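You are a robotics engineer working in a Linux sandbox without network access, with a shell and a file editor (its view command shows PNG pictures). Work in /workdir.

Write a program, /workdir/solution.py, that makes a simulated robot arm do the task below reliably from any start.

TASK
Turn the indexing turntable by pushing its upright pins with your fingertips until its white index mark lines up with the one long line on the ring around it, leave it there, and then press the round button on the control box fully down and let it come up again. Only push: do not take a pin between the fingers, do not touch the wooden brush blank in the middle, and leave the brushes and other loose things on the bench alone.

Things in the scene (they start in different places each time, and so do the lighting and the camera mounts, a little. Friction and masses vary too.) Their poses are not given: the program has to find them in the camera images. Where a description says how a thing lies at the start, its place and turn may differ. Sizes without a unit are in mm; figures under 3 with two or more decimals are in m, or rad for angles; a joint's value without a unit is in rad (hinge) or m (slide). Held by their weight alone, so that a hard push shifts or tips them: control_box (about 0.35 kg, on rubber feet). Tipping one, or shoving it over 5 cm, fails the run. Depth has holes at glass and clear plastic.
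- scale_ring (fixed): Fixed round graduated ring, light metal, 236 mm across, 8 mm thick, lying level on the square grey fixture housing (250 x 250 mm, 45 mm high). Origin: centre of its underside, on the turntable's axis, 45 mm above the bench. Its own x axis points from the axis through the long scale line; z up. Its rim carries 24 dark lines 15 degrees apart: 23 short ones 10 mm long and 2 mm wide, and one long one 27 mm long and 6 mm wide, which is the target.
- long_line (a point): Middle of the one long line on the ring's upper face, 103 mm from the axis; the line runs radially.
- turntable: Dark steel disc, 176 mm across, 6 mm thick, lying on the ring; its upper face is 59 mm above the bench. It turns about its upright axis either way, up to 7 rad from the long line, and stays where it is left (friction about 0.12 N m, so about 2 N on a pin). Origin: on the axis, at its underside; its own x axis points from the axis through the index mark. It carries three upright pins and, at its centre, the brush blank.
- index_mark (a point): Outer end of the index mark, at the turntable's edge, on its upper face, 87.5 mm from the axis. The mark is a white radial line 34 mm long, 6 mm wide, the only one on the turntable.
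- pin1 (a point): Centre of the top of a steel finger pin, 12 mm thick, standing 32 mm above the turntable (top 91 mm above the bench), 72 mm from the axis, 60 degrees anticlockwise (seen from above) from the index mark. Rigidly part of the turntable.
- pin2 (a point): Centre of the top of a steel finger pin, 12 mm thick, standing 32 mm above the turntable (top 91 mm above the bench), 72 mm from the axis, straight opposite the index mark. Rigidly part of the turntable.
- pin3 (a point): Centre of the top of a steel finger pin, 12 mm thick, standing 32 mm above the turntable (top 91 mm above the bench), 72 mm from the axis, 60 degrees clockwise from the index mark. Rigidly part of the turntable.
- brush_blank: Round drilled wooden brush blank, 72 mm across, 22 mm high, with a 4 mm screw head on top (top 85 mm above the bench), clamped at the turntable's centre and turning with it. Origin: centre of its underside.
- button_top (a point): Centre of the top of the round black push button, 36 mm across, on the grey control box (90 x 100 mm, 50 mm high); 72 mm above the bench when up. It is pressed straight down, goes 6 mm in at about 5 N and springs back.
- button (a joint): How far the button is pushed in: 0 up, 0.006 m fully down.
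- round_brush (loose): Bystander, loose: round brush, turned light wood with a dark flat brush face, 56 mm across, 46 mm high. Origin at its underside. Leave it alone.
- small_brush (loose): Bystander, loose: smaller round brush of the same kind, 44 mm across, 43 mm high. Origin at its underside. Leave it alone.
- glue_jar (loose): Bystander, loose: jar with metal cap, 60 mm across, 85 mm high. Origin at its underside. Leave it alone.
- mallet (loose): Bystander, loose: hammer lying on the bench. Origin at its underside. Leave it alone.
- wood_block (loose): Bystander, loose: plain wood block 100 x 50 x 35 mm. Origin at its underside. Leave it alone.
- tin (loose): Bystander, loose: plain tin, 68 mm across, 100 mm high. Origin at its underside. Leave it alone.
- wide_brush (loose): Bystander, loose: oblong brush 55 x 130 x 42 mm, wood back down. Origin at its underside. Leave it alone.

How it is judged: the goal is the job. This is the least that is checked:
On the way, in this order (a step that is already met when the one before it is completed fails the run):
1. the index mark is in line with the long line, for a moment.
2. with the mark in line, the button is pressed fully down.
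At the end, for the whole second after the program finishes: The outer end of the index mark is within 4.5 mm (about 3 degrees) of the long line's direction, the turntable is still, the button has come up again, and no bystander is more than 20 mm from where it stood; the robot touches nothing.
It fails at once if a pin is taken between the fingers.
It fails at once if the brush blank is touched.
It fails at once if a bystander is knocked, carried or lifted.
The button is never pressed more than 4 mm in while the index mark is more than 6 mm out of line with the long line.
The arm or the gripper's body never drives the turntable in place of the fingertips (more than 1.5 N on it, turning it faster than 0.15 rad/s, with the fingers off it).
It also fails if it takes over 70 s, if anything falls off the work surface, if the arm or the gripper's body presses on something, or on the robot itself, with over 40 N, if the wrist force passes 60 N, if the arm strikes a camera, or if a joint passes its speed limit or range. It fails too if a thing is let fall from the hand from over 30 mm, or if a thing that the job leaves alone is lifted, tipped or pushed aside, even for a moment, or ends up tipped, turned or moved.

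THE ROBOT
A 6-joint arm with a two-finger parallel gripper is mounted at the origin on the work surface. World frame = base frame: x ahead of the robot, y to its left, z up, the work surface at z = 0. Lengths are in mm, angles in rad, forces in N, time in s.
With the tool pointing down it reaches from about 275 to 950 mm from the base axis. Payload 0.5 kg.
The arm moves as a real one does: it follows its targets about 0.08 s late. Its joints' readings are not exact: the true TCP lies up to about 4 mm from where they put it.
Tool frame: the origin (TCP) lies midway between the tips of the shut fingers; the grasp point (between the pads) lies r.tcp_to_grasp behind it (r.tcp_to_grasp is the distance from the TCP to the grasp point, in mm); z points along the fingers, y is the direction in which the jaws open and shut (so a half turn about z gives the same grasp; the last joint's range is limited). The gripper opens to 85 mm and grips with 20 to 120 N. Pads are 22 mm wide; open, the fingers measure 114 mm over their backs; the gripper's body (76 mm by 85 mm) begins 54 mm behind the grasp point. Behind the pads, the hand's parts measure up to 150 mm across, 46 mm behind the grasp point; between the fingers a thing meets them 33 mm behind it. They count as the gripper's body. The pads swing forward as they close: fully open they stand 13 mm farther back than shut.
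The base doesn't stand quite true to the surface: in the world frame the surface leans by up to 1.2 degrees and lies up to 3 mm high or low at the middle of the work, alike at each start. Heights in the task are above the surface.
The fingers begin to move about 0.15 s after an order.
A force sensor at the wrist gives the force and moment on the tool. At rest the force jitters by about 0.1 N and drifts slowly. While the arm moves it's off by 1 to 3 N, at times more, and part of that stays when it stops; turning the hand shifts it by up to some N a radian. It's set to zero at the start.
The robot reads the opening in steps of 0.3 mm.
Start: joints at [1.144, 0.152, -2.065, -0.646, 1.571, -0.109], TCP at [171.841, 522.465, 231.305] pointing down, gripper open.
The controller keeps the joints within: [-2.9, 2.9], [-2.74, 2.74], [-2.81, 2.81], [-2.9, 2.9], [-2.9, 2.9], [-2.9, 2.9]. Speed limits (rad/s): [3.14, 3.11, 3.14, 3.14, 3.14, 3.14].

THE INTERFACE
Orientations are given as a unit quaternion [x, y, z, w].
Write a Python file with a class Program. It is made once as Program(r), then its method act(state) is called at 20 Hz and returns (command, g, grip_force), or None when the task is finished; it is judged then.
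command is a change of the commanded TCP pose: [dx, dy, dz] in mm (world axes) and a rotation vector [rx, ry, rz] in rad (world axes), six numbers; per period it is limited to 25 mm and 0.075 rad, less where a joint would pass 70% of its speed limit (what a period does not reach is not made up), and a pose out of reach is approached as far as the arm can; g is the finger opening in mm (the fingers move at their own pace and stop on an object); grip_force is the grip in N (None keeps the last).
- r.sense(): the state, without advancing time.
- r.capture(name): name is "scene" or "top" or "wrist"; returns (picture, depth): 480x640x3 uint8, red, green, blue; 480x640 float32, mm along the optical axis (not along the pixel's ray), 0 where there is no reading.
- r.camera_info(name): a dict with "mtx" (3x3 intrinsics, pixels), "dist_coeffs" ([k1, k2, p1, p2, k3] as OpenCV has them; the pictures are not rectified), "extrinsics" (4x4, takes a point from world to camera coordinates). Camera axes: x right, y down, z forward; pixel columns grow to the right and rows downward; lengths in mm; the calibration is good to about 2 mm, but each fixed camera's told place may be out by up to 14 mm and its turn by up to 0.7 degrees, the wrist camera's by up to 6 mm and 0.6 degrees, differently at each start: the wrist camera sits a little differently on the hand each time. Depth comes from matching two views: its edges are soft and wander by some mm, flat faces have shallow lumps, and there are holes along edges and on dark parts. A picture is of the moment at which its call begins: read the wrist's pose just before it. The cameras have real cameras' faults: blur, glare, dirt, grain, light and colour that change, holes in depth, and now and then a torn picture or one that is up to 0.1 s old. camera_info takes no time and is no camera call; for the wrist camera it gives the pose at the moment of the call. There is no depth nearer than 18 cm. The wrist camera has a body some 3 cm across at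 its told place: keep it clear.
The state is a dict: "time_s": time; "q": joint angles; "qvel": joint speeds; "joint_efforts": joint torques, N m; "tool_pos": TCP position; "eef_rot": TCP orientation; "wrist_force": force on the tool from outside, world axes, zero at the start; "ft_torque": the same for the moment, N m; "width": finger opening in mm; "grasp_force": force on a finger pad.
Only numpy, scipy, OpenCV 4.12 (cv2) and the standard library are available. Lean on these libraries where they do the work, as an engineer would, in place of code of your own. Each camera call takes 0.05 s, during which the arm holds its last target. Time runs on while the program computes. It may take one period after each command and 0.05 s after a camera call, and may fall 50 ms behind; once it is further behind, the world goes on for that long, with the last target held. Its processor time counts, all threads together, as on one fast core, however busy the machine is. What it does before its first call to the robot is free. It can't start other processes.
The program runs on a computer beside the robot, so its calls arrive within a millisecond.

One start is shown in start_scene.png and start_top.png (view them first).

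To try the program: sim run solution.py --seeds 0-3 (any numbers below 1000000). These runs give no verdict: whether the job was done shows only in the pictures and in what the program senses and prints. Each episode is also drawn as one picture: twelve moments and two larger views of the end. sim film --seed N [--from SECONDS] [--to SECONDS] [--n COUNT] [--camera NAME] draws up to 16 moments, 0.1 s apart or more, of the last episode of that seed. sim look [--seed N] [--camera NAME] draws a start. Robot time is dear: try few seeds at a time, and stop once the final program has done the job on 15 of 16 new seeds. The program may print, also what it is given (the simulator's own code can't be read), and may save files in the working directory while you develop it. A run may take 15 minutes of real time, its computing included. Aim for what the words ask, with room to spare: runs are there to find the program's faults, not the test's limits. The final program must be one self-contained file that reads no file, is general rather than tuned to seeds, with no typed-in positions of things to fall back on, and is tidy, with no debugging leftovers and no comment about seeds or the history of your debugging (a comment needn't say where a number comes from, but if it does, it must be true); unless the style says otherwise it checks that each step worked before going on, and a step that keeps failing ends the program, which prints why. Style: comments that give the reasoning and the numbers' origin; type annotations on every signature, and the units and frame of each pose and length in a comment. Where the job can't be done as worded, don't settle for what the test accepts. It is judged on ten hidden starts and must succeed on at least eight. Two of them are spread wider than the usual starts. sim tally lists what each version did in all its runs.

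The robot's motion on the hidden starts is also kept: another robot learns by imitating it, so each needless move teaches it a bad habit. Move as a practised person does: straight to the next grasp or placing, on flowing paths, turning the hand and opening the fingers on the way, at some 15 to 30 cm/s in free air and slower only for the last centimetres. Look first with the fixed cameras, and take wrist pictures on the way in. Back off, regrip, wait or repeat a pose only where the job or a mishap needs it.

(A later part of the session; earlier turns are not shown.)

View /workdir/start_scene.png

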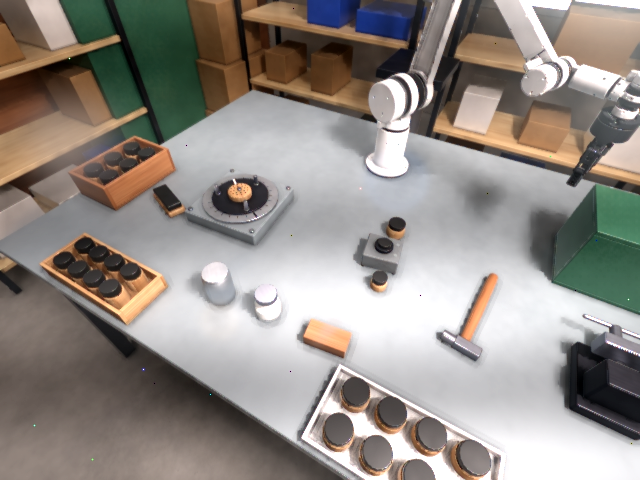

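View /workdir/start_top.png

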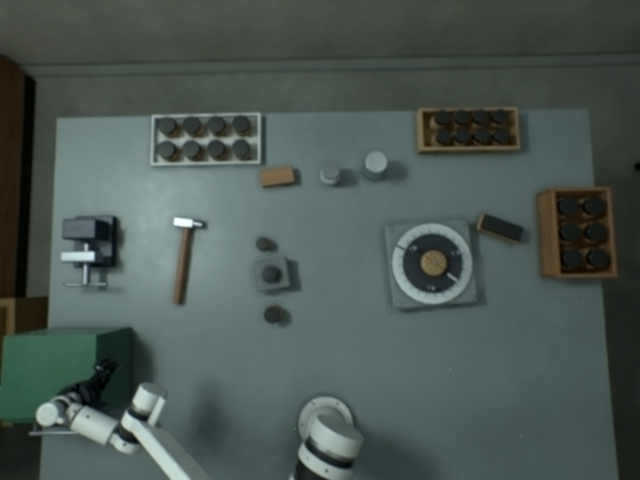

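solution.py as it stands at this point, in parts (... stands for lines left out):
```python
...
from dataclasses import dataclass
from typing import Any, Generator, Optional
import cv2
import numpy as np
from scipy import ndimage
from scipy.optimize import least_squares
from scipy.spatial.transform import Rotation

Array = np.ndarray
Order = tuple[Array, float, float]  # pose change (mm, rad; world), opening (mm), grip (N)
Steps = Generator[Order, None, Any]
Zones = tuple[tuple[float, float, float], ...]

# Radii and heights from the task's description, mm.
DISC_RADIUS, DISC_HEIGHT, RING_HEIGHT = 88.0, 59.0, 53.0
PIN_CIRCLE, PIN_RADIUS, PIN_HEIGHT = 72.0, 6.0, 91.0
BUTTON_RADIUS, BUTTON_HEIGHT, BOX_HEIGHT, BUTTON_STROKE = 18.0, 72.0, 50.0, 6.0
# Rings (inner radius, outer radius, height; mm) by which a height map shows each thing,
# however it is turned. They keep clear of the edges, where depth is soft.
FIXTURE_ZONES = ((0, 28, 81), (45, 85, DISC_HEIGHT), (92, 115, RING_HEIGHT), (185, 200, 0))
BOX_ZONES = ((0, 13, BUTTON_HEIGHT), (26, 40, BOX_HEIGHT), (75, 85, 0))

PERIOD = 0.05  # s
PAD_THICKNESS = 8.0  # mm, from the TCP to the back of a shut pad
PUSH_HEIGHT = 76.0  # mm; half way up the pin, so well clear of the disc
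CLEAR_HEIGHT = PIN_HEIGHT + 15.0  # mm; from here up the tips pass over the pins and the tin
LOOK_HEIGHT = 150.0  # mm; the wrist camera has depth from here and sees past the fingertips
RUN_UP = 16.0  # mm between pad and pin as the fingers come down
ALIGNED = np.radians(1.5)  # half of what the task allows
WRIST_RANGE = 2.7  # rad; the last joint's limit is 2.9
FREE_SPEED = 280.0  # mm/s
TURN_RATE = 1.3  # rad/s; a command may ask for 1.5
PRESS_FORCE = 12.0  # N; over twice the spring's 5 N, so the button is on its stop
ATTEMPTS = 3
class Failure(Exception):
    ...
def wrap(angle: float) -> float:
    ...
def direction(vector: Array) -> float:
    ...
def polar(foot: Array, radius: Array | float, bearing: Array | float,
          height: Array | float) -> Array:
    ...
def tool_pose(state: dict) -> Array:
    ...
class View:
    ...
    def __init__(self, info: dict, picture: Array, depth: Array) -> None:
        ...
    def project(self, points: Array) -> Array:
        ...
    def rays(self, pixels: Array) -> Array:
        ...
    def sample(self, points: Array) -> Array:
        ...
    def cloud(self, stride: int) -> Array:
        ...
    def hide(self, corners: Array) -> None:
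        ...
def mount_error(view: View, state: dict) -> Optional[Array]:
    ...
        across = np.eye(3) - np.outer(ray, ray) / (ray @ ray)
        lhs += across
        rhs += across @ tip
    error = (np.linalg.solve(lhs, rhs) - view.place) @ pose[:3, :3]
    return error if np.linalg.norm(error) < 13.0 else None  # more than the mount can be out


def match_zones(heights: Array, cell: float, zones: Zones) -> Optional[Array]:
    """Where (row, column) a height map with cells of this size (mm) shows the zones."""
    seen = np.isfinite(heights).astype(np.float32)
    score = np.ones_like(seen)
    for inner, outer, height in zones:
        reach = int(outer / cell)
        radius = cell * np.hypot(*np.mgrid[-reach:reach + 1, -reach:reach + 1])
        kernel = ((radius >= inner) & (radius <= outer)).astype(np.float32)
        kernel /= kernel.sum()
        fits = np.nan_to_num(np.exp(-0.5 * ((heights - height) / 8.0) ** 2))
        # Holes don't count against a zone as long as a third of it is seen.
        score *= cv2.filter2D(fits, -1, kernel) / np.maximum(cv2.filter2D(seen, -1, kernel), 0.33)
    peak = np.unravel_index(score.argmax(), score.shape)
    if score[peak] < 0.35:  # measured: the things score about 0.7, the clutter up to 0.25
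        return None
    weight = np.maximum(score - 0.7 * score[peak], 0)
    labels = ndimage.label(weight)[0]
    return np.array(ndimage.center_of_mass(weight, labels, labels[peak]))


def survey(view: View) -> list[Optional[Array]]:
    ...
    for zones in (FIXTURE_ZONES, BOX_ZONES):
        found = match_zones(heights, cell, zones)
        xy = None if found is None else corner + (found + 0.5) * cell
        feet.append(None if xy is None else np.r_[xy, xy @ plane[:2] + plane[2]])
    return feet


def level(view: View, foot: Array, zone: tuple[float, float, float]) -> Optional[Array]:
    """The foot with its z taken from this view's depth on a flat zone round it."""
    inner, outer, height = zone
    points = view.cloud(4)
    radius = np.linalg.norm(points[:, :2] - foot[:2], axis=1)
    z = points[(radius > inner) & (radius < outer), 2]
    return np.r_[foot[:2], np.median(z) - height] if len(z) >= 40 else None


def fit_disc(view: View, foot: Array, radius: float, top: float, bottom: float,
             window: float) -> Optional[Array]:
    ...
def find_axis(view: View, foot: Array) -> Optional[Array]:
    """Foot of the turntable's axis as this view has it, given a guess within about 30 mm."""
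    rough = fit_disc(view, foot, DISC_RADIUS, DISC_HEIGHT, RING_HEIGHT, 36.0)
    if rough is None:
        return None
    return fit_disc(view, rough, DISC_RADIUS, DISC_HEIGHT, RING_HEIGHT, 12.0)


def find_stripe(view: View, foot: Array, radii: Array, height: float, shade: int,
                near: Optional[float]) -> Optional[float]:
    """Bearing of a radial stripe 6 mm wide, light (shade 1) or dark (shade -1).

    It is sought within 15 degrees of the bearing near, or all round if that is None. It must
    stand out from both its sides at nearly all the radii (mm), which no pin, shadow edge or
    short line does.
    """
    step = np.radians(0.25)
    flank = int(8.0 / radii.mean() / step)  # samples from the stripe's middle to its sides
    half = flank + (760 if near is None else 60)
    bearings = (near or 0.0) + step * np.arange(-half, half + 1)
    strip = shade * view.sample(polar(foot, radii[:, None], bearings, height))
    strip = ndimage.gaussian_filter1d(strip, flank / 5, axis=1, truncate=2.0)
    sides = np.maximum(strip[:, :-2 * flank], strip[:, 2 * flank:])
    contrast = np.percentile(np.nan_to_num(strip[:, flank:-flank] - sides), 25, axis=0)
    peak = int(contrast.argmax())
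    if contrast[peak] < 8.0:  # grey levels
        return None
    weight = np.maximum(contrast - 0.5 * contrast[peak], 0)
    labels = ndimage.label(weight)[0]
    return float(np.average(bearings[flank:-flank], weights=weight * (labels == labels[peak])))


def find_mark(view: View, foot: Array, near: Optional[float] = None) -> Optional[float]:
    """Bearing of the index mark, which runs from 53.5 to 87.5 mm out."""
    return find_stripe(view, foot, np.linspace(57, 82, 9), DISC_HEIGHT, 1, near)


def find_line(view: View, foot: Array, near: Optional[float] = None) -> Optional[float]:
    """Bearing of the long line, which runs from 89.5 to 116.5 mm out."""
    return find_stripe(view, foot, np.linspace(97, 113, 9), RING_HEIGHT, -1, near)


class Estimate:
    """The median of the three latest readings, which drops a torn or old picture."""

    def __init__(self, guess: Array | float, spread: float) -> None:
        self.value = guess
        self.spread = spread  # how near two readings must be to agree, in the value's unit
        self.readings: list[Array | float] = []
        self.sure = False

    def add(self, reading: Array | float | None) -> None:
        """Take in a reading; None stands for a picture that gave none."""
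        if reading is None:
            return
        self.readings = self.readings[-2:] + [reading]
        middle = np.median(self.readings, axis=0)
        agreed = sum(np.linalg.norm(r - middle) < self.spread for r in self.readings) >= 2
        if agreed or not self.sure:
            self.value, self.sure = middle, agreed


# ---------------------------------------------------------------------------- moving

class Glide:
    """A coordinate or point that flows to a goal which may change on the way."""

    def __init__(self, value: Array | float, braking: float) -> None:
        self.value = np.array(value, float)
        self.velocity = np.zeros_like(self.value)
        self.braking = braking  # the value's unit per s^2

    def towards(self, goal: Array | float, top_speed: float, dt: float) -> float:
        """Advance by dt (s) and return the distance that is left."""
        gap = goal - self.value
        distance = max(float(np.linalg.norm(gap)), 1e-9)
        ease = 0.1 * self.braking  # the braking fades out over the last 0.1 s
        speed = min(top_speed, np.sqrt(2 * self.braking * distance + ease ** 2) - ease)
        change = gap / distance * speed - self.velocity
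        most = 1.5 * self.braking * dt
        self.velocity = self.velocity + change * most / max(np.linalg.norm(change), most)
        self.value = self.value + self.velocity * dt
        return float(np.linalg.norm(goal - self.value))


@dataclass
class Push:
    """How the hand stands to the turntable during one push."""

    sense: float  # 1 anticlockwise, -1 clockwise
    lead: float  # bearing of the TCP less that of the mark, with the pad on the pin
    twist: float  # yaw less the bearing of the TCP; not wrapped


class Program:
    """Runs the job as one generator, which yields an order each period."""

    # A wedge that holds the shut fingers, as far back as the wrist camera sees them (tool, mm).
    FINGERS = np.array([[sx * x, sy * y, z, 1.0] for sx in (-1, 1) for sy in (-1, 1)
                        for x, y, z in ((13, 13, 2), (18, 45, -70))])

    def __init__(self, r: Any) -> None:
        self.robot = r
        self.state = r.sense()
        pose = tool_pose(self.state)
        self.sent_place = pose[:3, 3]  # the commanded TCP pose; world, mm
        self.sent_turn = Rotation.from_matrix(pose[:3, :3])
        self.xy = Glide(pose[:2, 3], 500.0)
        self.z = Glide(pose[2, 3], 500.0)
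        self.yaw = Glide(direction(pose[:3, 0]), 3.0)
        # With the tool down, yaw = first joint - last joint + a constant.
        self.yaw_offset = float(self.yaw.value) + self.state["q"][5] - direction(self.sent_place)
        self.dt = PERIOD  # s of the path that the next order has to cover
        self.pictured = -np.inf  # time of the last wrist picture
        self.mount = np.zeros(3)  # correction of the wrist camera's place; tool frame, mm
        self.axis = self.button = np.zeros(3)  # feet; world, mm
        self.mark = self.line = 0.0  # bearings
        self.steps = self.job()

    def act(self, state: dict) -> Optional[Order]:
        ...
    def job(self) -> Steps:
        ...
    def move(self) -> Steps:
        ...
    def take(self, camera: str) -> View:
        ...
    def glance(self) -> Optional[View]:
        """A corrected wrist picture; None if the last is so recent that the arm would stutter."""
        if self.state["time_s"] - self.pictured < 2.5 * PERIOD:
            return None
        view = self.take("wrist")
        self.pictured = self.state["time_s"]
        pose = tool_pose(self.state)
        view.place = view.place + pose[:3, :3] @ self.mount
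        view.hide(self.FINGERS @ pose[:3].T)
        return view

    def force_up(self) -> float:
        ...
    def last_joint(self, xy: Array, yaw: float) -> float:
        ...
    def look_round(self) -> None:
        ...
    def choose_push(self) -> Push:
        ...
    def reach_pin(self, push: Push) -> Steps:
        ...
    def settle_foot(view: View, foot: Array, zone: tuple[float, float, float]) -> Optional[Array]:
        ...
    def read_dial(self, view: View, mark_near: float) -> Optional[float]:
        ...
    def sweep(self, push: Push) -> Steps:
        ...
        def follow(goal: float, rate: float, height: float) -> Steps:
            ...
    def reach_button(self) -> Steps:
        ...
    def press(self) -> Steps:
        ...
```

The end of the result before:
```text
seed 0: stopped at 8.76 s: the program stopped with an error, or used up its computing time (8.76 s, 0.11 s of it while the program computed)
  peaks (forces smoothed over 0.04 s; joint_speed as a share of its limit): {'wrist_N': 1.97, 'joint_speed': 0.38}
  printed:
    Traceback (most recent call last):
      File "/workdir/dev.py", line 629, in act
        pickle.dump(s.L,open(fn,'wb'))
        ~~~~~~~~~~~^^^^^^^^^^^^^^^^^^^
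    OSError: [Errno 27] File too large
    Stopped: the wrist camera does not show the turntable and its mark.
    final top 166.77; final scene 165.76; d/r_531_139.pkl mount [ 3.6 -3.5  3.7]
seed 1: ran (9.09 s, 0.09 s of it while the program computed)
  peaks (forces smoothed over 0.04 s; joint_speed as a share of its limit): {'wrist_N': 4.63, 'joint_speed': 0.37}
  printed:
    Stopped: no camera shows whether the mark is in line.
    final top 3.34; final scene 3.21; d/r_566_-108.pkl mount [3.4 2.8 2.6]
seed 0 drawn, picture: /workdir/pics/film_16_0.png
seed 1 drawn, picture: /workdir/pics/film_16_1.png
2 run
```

```bash
cd /workdir; ls -la d/r*; cat > show.py <<'E'
import sys,pickle,cv2,numpy as np
from solution import *
def load(f):
    L=pickle.load(open(f,'rb'))
    for i,p in enumerate(L['pics']):
        if isinstance(p,str): L['pics'][i]=pickle.load(open(p,'rb'))
    return L
def view(L,p):
    v=View(*p[2:5]);T=tool_pose(p[1])
    if p[0]=='wrist':
        v.place=v.place+T[:3,:3]@L['mount'];v.hide(Program.FINGERS@T[:3].T)
    return v
if __name__=='__main__':
    L=load(sys.argv[1]);print('\n'.join(L['est']));R=[]
    for p in L['pics']:
        if p[0]!='wrist' or p[5]=='look' or (len(sys.argv)>2 and p[5] not in sys.argv[2:]):continue
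        v=view(L,p);im=p[3][...,::-1].copy()
        cv2.drawContours(im,cv2.findContours(np.isnan(v.grey).astype('uint8'),0,1)[0],-1,(0,0,255),1)
        f=find_axis(v,p[6])
        if f is not None: cv2.polylines(im,[v.project(polar(f,88,np.linspace(0,6.3,60),59)).astype('int32')],0,(0,255,0))
        cv2.putText(im,'%.2f %s z%.0f'%(p[1]['time_s'],p[5],p[1]['tool_pos'][2]),(5,25),0,.8,(0,255,255),2)
        R.append(cv2.resize(im,(480,360),interpolation=cv2.INTER_AREA))
    R=R[:24];R+=[R[0]*0]*(-len(R)%4)
    cv2.imwrite('m.png',np.vstack([np.hstack(R[i:i+4]) for i in range(0,len(R),4)]))
E
python3 show.py d/r_566_-108.pkl
```

View /workdir/m.png

View /workdir/pics/film_16_0.png

```text
-rw-r--r-- 1 agent agent 67108864 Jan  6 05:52 d/r_531_139.pkl
-rw-r--r-- 1 agent agent 60314779 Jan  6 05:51 d/r_566_-108.pkl
2.59 reach_pin None -> -144.52 False
2.59 reach_pin [ 565.3 -109.    -0.7] -> [ 565.3 -109.    -0.7] False
2.74 reach_pin -144.03 -> -144.03 False
2.74 reach_pin [ 5.653e+02 -1.081e+02 -4.000e-01] -> [ 565.3 -108.5   -0.6] True
2.89 reach_pin -144.39 -> -144.21 True
2.89 reach_pin [ 5.655e+02 -1.085e+02 -3.000e-01] -> [ 5.653e+02 -1.085e+02 -4.000e-01] True
3.04 reach_pin -144.33 -> -144.33 True
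3.04 reach_pin [ 5.653e+02 -1.083e+02 -4.000e-01] -> [ 5.653e+02 -1.083e+02 -4.000e-01] True
3.19 reach_pin -144.78 -> -144.39 True
3.19 reach_pin [ 5.655e+02 -1.085e+02 -3.000e-01] -> [ 5.655e+02 -1.085e+02 -3.000e-01] True
3.34 reach_pin -145.2 -> -144.78 True
3.34 reach_pin [ 5.654e+02 -1.089e+02 -5.000e-01] -> [ 5.654e+02 -1.085e+02 -4.000e-01] True
3.49 reach_pin -145.46 -> -145.2 True
3.49 reach_pin [ 565.4 -109.1   -0.7] -> [ 5.654e+02 -1.089e+02 -5.000e-01] True
3.64 reach_pin -145.28 -> -145.28 True
3.64 reach_pin [ 565.8 -108.5   -0.8] -> [ 565.4 -108.9   -0.7] True
3.79 reach_pin -145.36 -> -145.36 True
3.79 reach_pin [ 566.  -108.4   -0.9] -> [ 565.8 -108.5   -0.8] True
3.94 reach_pin -145.34 -> -145.34 True
3.94 reach_pin [ 566.1 -108.2   -0.9] -> [ 566.  -108.4   -0.9] True
4.09 reach_pin -145.19 -> -145.34 True
4.09 reach_pin [ 566.9 -111.5   -1.2] -> [ 566.1 -108.4   -0.9] True
5.64 sweep None -> 1.34 False
5.79 sweep None -> 1.34 False
5.94 sweep None -> 1.34 False
6.09 sweep None -> 1.34 False
6.24 sweep None -> 1.34 False
6.39 sweep None -> 1.34 False
6.54 sweep None -> 1.34 False
6.69 sweep None -> 1.34 False
6.84 sweep None -> 1.34 False
7.24 sweep None -> 0.0 False
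7.39 sweep None -> 0.0 False
7.54 sweep None -> 0.0 False
```

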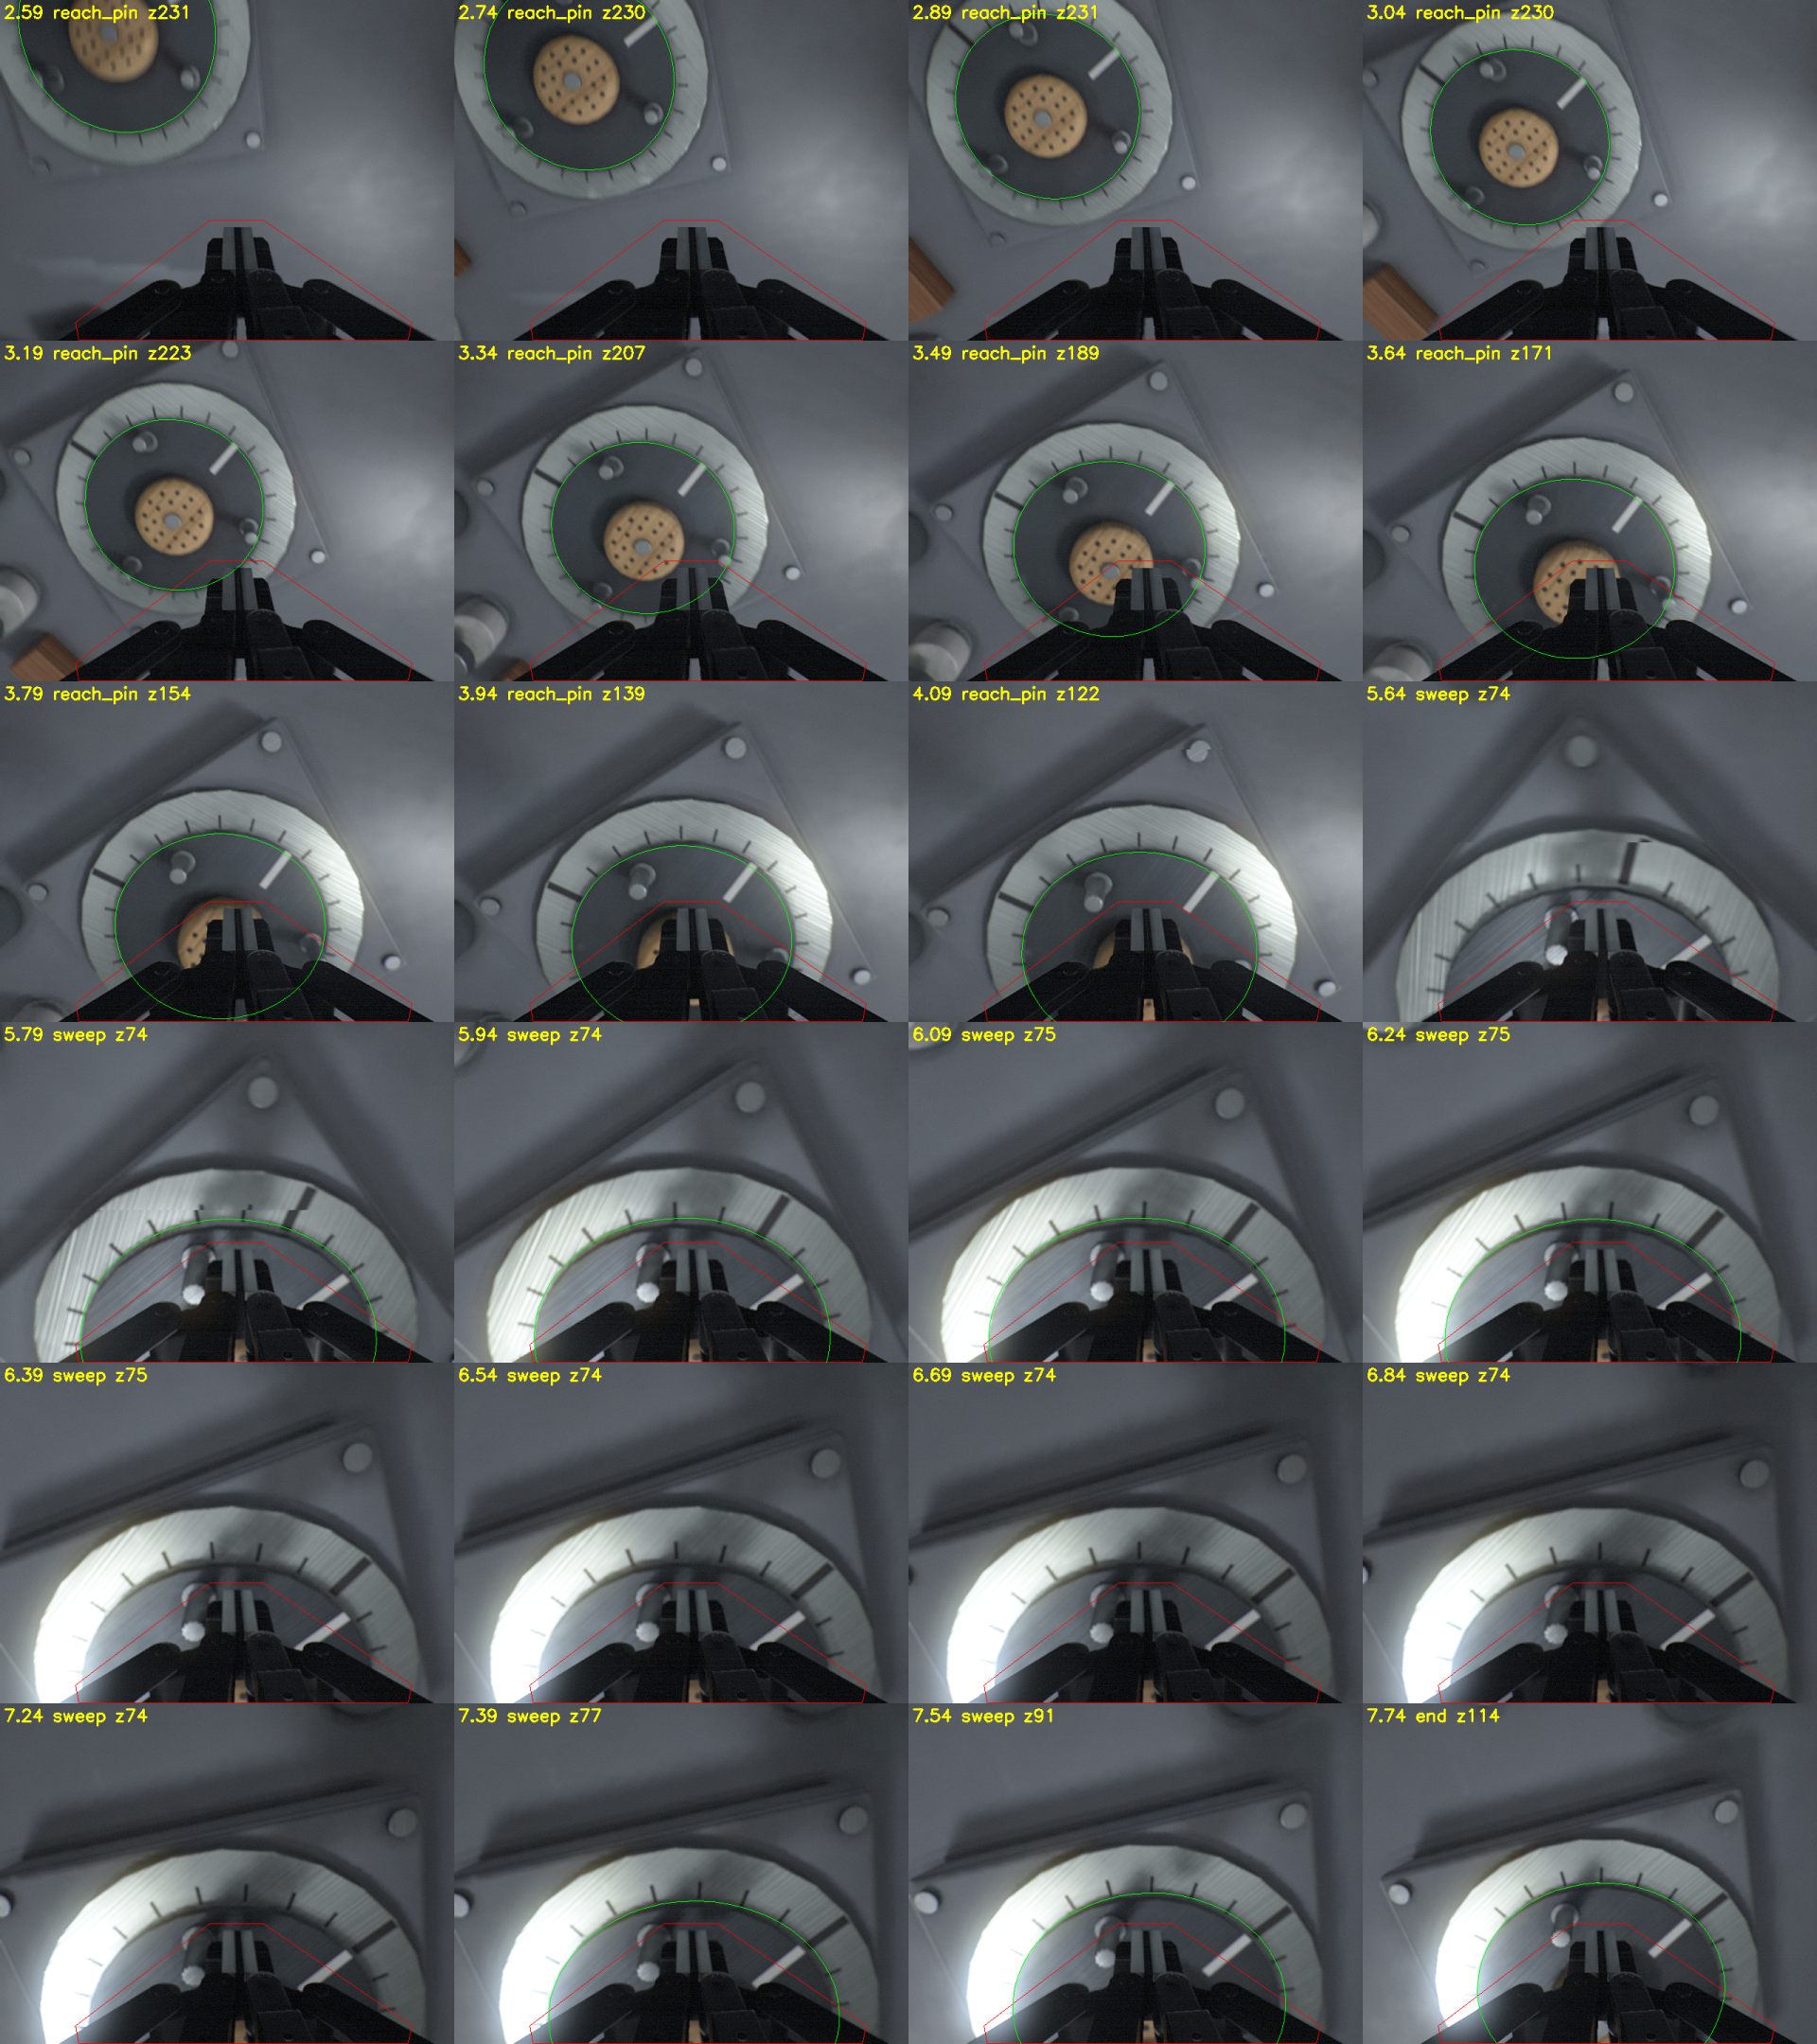

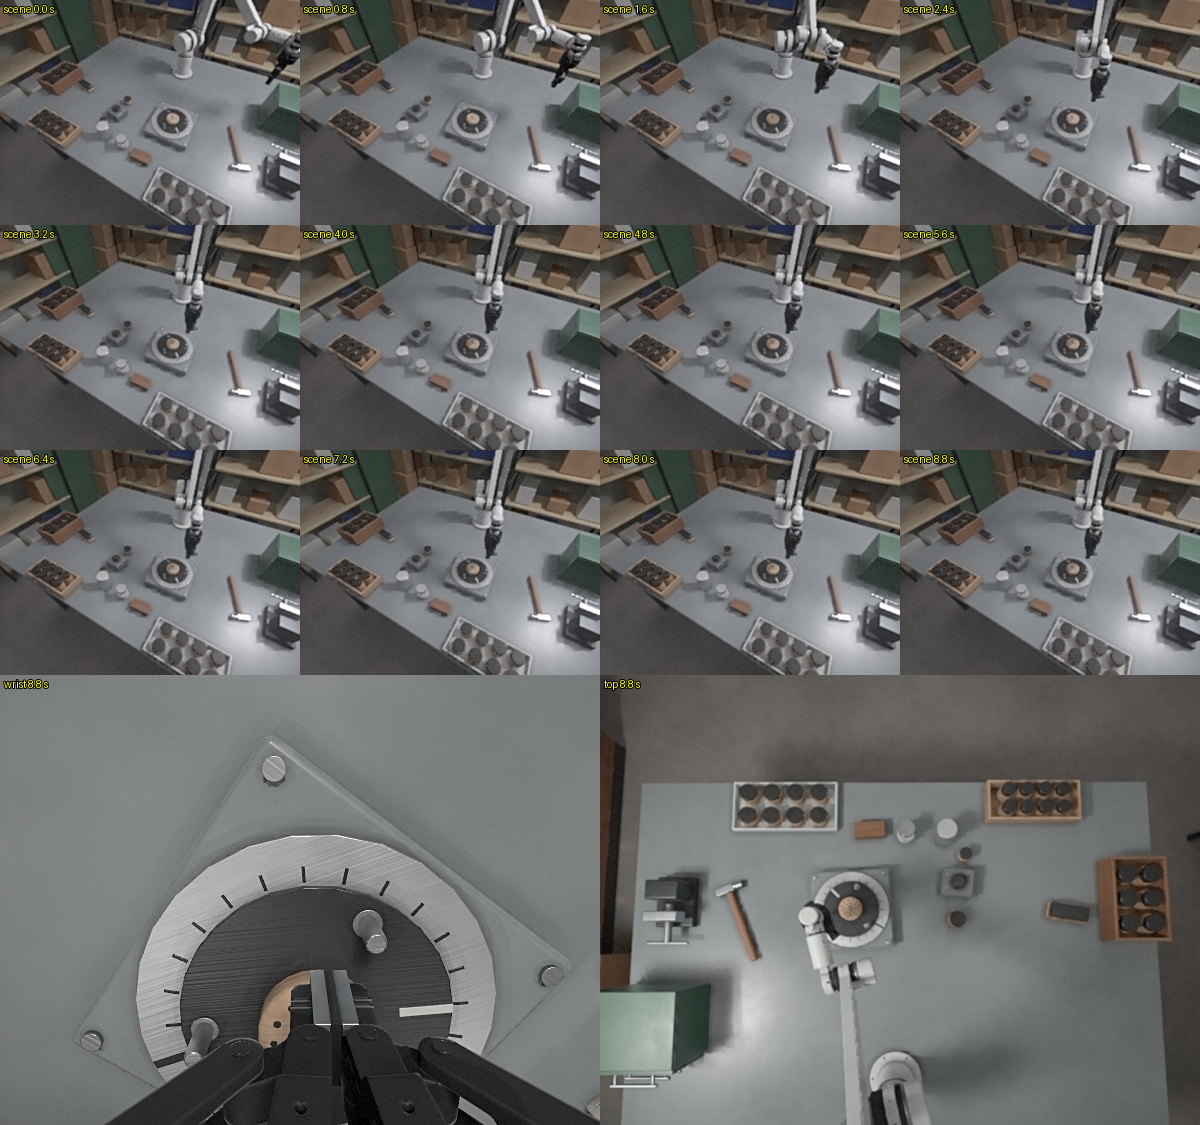

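```bash
cd /workdir; rm d/r_531_139.pkl; cat > ed.py <<'E'
s=open('solution.py').read()
def between(a,b,new):
    global s
    i=s.index(a);j=s.index(b,i);s=s[:i]+new+s[j:]
def rep(a,b):
    global s
    assert s.count(a)==1,a
    s=s.replace(a,b)
def save(): open('solution.py','w').write(s)
E
cat > e1.py <<'E'
from ed import *
rep('''Zones = tuple[tuple[float, float, float], ...]
''','''Zone = tuple[float, float, float]
Rim = tuple[float, float, float, int]
''')
rep("zones: Zones)","zones: tuple[Zone, ...])")
rep('''(75, 85, 0))
''','''(75, 85, 0))
# Round outlines in a picture: radius, height, height where the dark wall faces the camera
# (all mm), and 1 if it is lighter outside or -1 if darker.
FIXTURE_RIMS = ((DISC_RADIUS, DISC_HEIGHT, RING_HEIGHT, 1),
                (RING_RADIUS, RING_HEIGHT, RING_HEIGHT, -1))
BUTTON_RIMS = ((BUTTON_RADIUS, BUTTON_HEIGHT, BUTTON_HEIGHT, 1),)
''')
rep("DISC_RADIUS, DISC_HEIGHT, RING_HEIGHT = 88.0, 59.0, 53.0","DISC_RADIUS, DISC_HEIGHT, RING_RADIUS, RING_HEIGHT = 88.0, 59.0, 118.0, 53.0")
between("def level(","def find_stripe",'''def level(view: View, foot: Array, zone: Zone) -> Optional[Array]:
    """The foot, slid along the line of sight until a flat zone lies where the depth has it."""
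    inner, outer, height = zone
    points = view.cloud(6)
    radius = np.linalg.norm(points[:, :2] - foot[:2], axis=1)
    z = points[(radius > inner) & (radius < outer), 2]
    if len(z) < 40:
        return None
    sight = foot + [0, 0, height] - view.place
    return foot + sight * (np.median(z) - height - foot[2]) / sight[2]


def fit_rims(view: View, foot: Array, rims: tuple[Rim, ...], window: float) -> Optional[Array]:
    """Foot of concentric outlines that stand within window (mm) of the given foot."""
    bearings = np.linspace(0, 2 * np.pi, 72, endpoint=False)
    outward = np.c_[np.cos(bearings), np.sin(bearings)]
    edges = []  # rows of x and y from the foot, and the radius that they should have
    for radius, height, wall_height, shade in rims:
        heights = np.where(outward @ (view.place - foot)[:2] > radius, wall_height, height)
        radii = radius + np.linspace(-window, window, 41)
        grey = shade * view.sample(polar(foot, radii[:, None], bearings, heights))
        rise = np.nan_to_num(ndimage.gaussian_filter1d(grey, 1.0, axis=0, order=1, mode="nearest"))
        points = radii[rise.argmax(axis=0), None] * outward
        edges.append(np.c_[points, np.full(len(points), radius)][rise.max(axis=0) > 1.0])
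    points, radii = np.vstack(edges)[:, :2], np.vstack(edges)[:, 2]

    # Each edge point votes for the centres that lie its radius away; the winner is refined.
    slack = 1.0 + window / 12  # mm
    centres = window * np.mgrid[-1:1:21j, -1:1:21j].reshape(2, -1).T
    votes = np.abs(np.linalg.norm(points - centres[:, None], axis=2) - radii) < slack
    best = votes.sum(axis=1).argmax()
    if votes[best].sum() < 0.22 * len(bearings) * len(rims):  # the hand can hide over half
        return None
    fit = least_squares(lambda centre: np.linalg.norm(points - centre, axis=1) - radii,
                        centres[best], loss="cauchy", f_scale=slack / 2, max_nfev=15)
    return foot + np.r_[fit.x, 0.0]


def find_axis(view: View, guess: Array) -> Optional[Array]:
    """Foot of the turntable's axis in a view with depth, given a guess within about 30 mm."""
    foot = fit_rims(view, guess, FIXTURE_RIMS, 36.0)
    if foot is not None:
        foot = level(view, foot, FIXTURE_ZONES[2])
    return None if foot is None else fit_rims(view, foot, FIXTURE_RIMS, 12.0)


''')
between("    # A wedge that","    def __init__(self, r",'''    # Two convex bodies that cover the shut pads and their links in the wrist pictures. Each
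    # is given by corners (tool frame, mm), mirrored in x and y.
    FINGERS = [np.array([[sx * x, sy * y, z, 1.0] for sx in (-1, 1) for sy in (-1, 1)
                         for x, y, z in corners])
               for corners in (((11, 15, 0), (11, 16, -38)), ((14, 30, -39), (19, 50, -72)))]

''')
rep("        view.hide(self.FINGERS @ pose[:3].T)\n","        for body in self.FINGERS:\n            view.hide(body @ pose[:3].T)\n")
rep("np.linspace(57, 82, 9)","np.linspace(60, 84, 9)")
save()
E
python3 e1.py; sed -i 's/v.hide(Program.FINGERS@T\[:3\].T)/[v.hide(b@T[:3].T) for b in Program.FINGERS]/; s/f=find_axis(v,p\[6\])/f=find_axis(v,p[6]) if p[5]=="reach_pin" else fit_rims(v,p[6],FIXTURE_RIMS,12.)/' show.py
cat > t2.py <<'E'
from show import *
import time
np.set_printoptions(precision=1,suppress=True)
L=load(sys.argv[1]);dg=lambda a: None if a is None else round(np.degrees(wrap(a)),2)
for p in L['pics']:
    v=view(L,p);t=time.process_time()
    if p[5]=='look':continue
    f=find_axis(v,p[6]) if p[5]=='reach_pin' else fit_rims(v,p[6],FIXTURE_RIMS,12. if p[0]=='wrist' else 36.)
    if f is None: print('none');continue
    t=time.process_time()-t
    m,l=find_mark(v,f),find_line(v,f)
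    b=direction(p[1]['tool_pos']-f)
    print('%.2f'%p[1]['time_s'],p[0],f,dg(m),dg(l),'err',m and l and dg(l-m),'lead',m and dg(b-m),'r %.1f'%np.linalg.norm((p[1]['tool_pos']-f)[:2]),'%.3f'%t)
    if abs(p[1]['time_s']-6.39)<.01:
        r=v.rays(np.array([[272,379.]]))[0];P=v.place+r*(f[2]+91-v.place[2])/r[2];print('pin in tool',np.linalg.inv(tool_pose(p[1]))@np.r_[P,1])
E
python3 t2.py d/r_566_-108.pkl; python3 show.py d/r_566_-108.pkl sweep >/dev/null
```

View /workdir/m.png

```text
2.59 wrist [ 565.3 -108.    -0.7] 156.06 None err None lead -17.4 r 149.1 0.013
2.74 wrist [ 565.3 -107.9   -0.4] -143.87 None err None lead -72.42 r 121.2 0.009
2.89 wrist [ 565.4 -107.9   -0.4] -144.04 -47.71 err 96.33 lead -65.22 r 96.5 0.009
3.04 wrist [ 565.2 -108.    -0.3] -144.11 -47.42 err 96.7 lead -53.35 r 73.4 0.008
3.19 wrist [ 565.  -107.8   -0.3] -144.03 -47.34 err 96.69 lead -34.35 r 57.3 0.008
3.34 wrist [ 564.9 -107.5   -0.6] -143.97 -47.3 err 96.67 lead -11.82 r 51.6 0.008
3.49 wrist [ 565.  -107.4   -0.8] -144.11 -47.27 err 96.84 lead 6.98 r 53.8 0.008
3.64 wrist [ 564.8 -107.4   -0.7] -144.05 -47.14 err 96.9 lead 19.9 r 58.8 0.008
3.79 wrist [ 564.8 -107.3   -0.9] -144.03 -47.09 err 96.95 lead 27.55 r 64.3 0.009
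3.94 wrist [ 564.7 -107.4   -1. ] -144.15 -46.99 err 97.16 lead 32.47 r 68.2 0.009
4.09 wrist [ 566.7 -109.6   -1. ] -143.88 -47.93 err 95.96 lead 33.42 r 69.1 0.009
5.64 wrist [ 564.4 -106.5   -0.9] None -44.58 err None lead None r 74.7 0.004
5.79 wrist [ 564.4 -107.    -0.9] None -46.68 err None lead None r 73.7 0.004
5.94 wrist [ 564.5 -106.7   -0.9] None -47.61 err None lead None r 73.3 0.004
6.09 wrist [ 564.5 -106.8   -0.9] None -47.59 err None lead None r 72.8 0.004
6.24 wrist [ 564.5 -106.7   -0.9] None -47.6 err None lead None r 72.5 0.004
6.39 wrist [ 564.6 -106.8   -0.9] None -47.58 err None lead None r 72.3 0.004
pin in tool [ -2.1 -19.7 -15.6   1. ]
6.54 wrist [ 564.6 -106.9   -0.9] None -47.59 err None lead None r 72.2 0.004
6.69 wrist [ 564.6 -106.8   -0.9] None -47.57 err None lead None r 72.3 0.004
6.84 wrist [ 564.6 -106.8   -0.9] None -47.57 err None lead None r 72.5 0.004
7.24 wrist [ 564.6 -106.8   -0.9] None -47.51 err None lead None r 73.1 0.004
7.39 wrist [ 564.7 -106.9   -0.9] None -47.5 err None lead None r 73.0 0.004
7.54 wrist [ 564.6 -106.9   -0.9] -43.05 -47.4 err -4.36 lead 43.65 r 74.3 0.004
7.64 top [554.2 -87.5  -0.9] -43.87 -47.21 err -3.34 lead 31.32 r 87.5 0.005
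7.69 scene [ 575.  -105.4   -0.9] -43.79 -47.8 err -4.01 lead 42.29 r 64.7 0.005
7.74 wrist [ 564.6 -106.6   -0.9] -43.97 -47.52 err -3.55 lead 43.12 r 75.3 0.004
```

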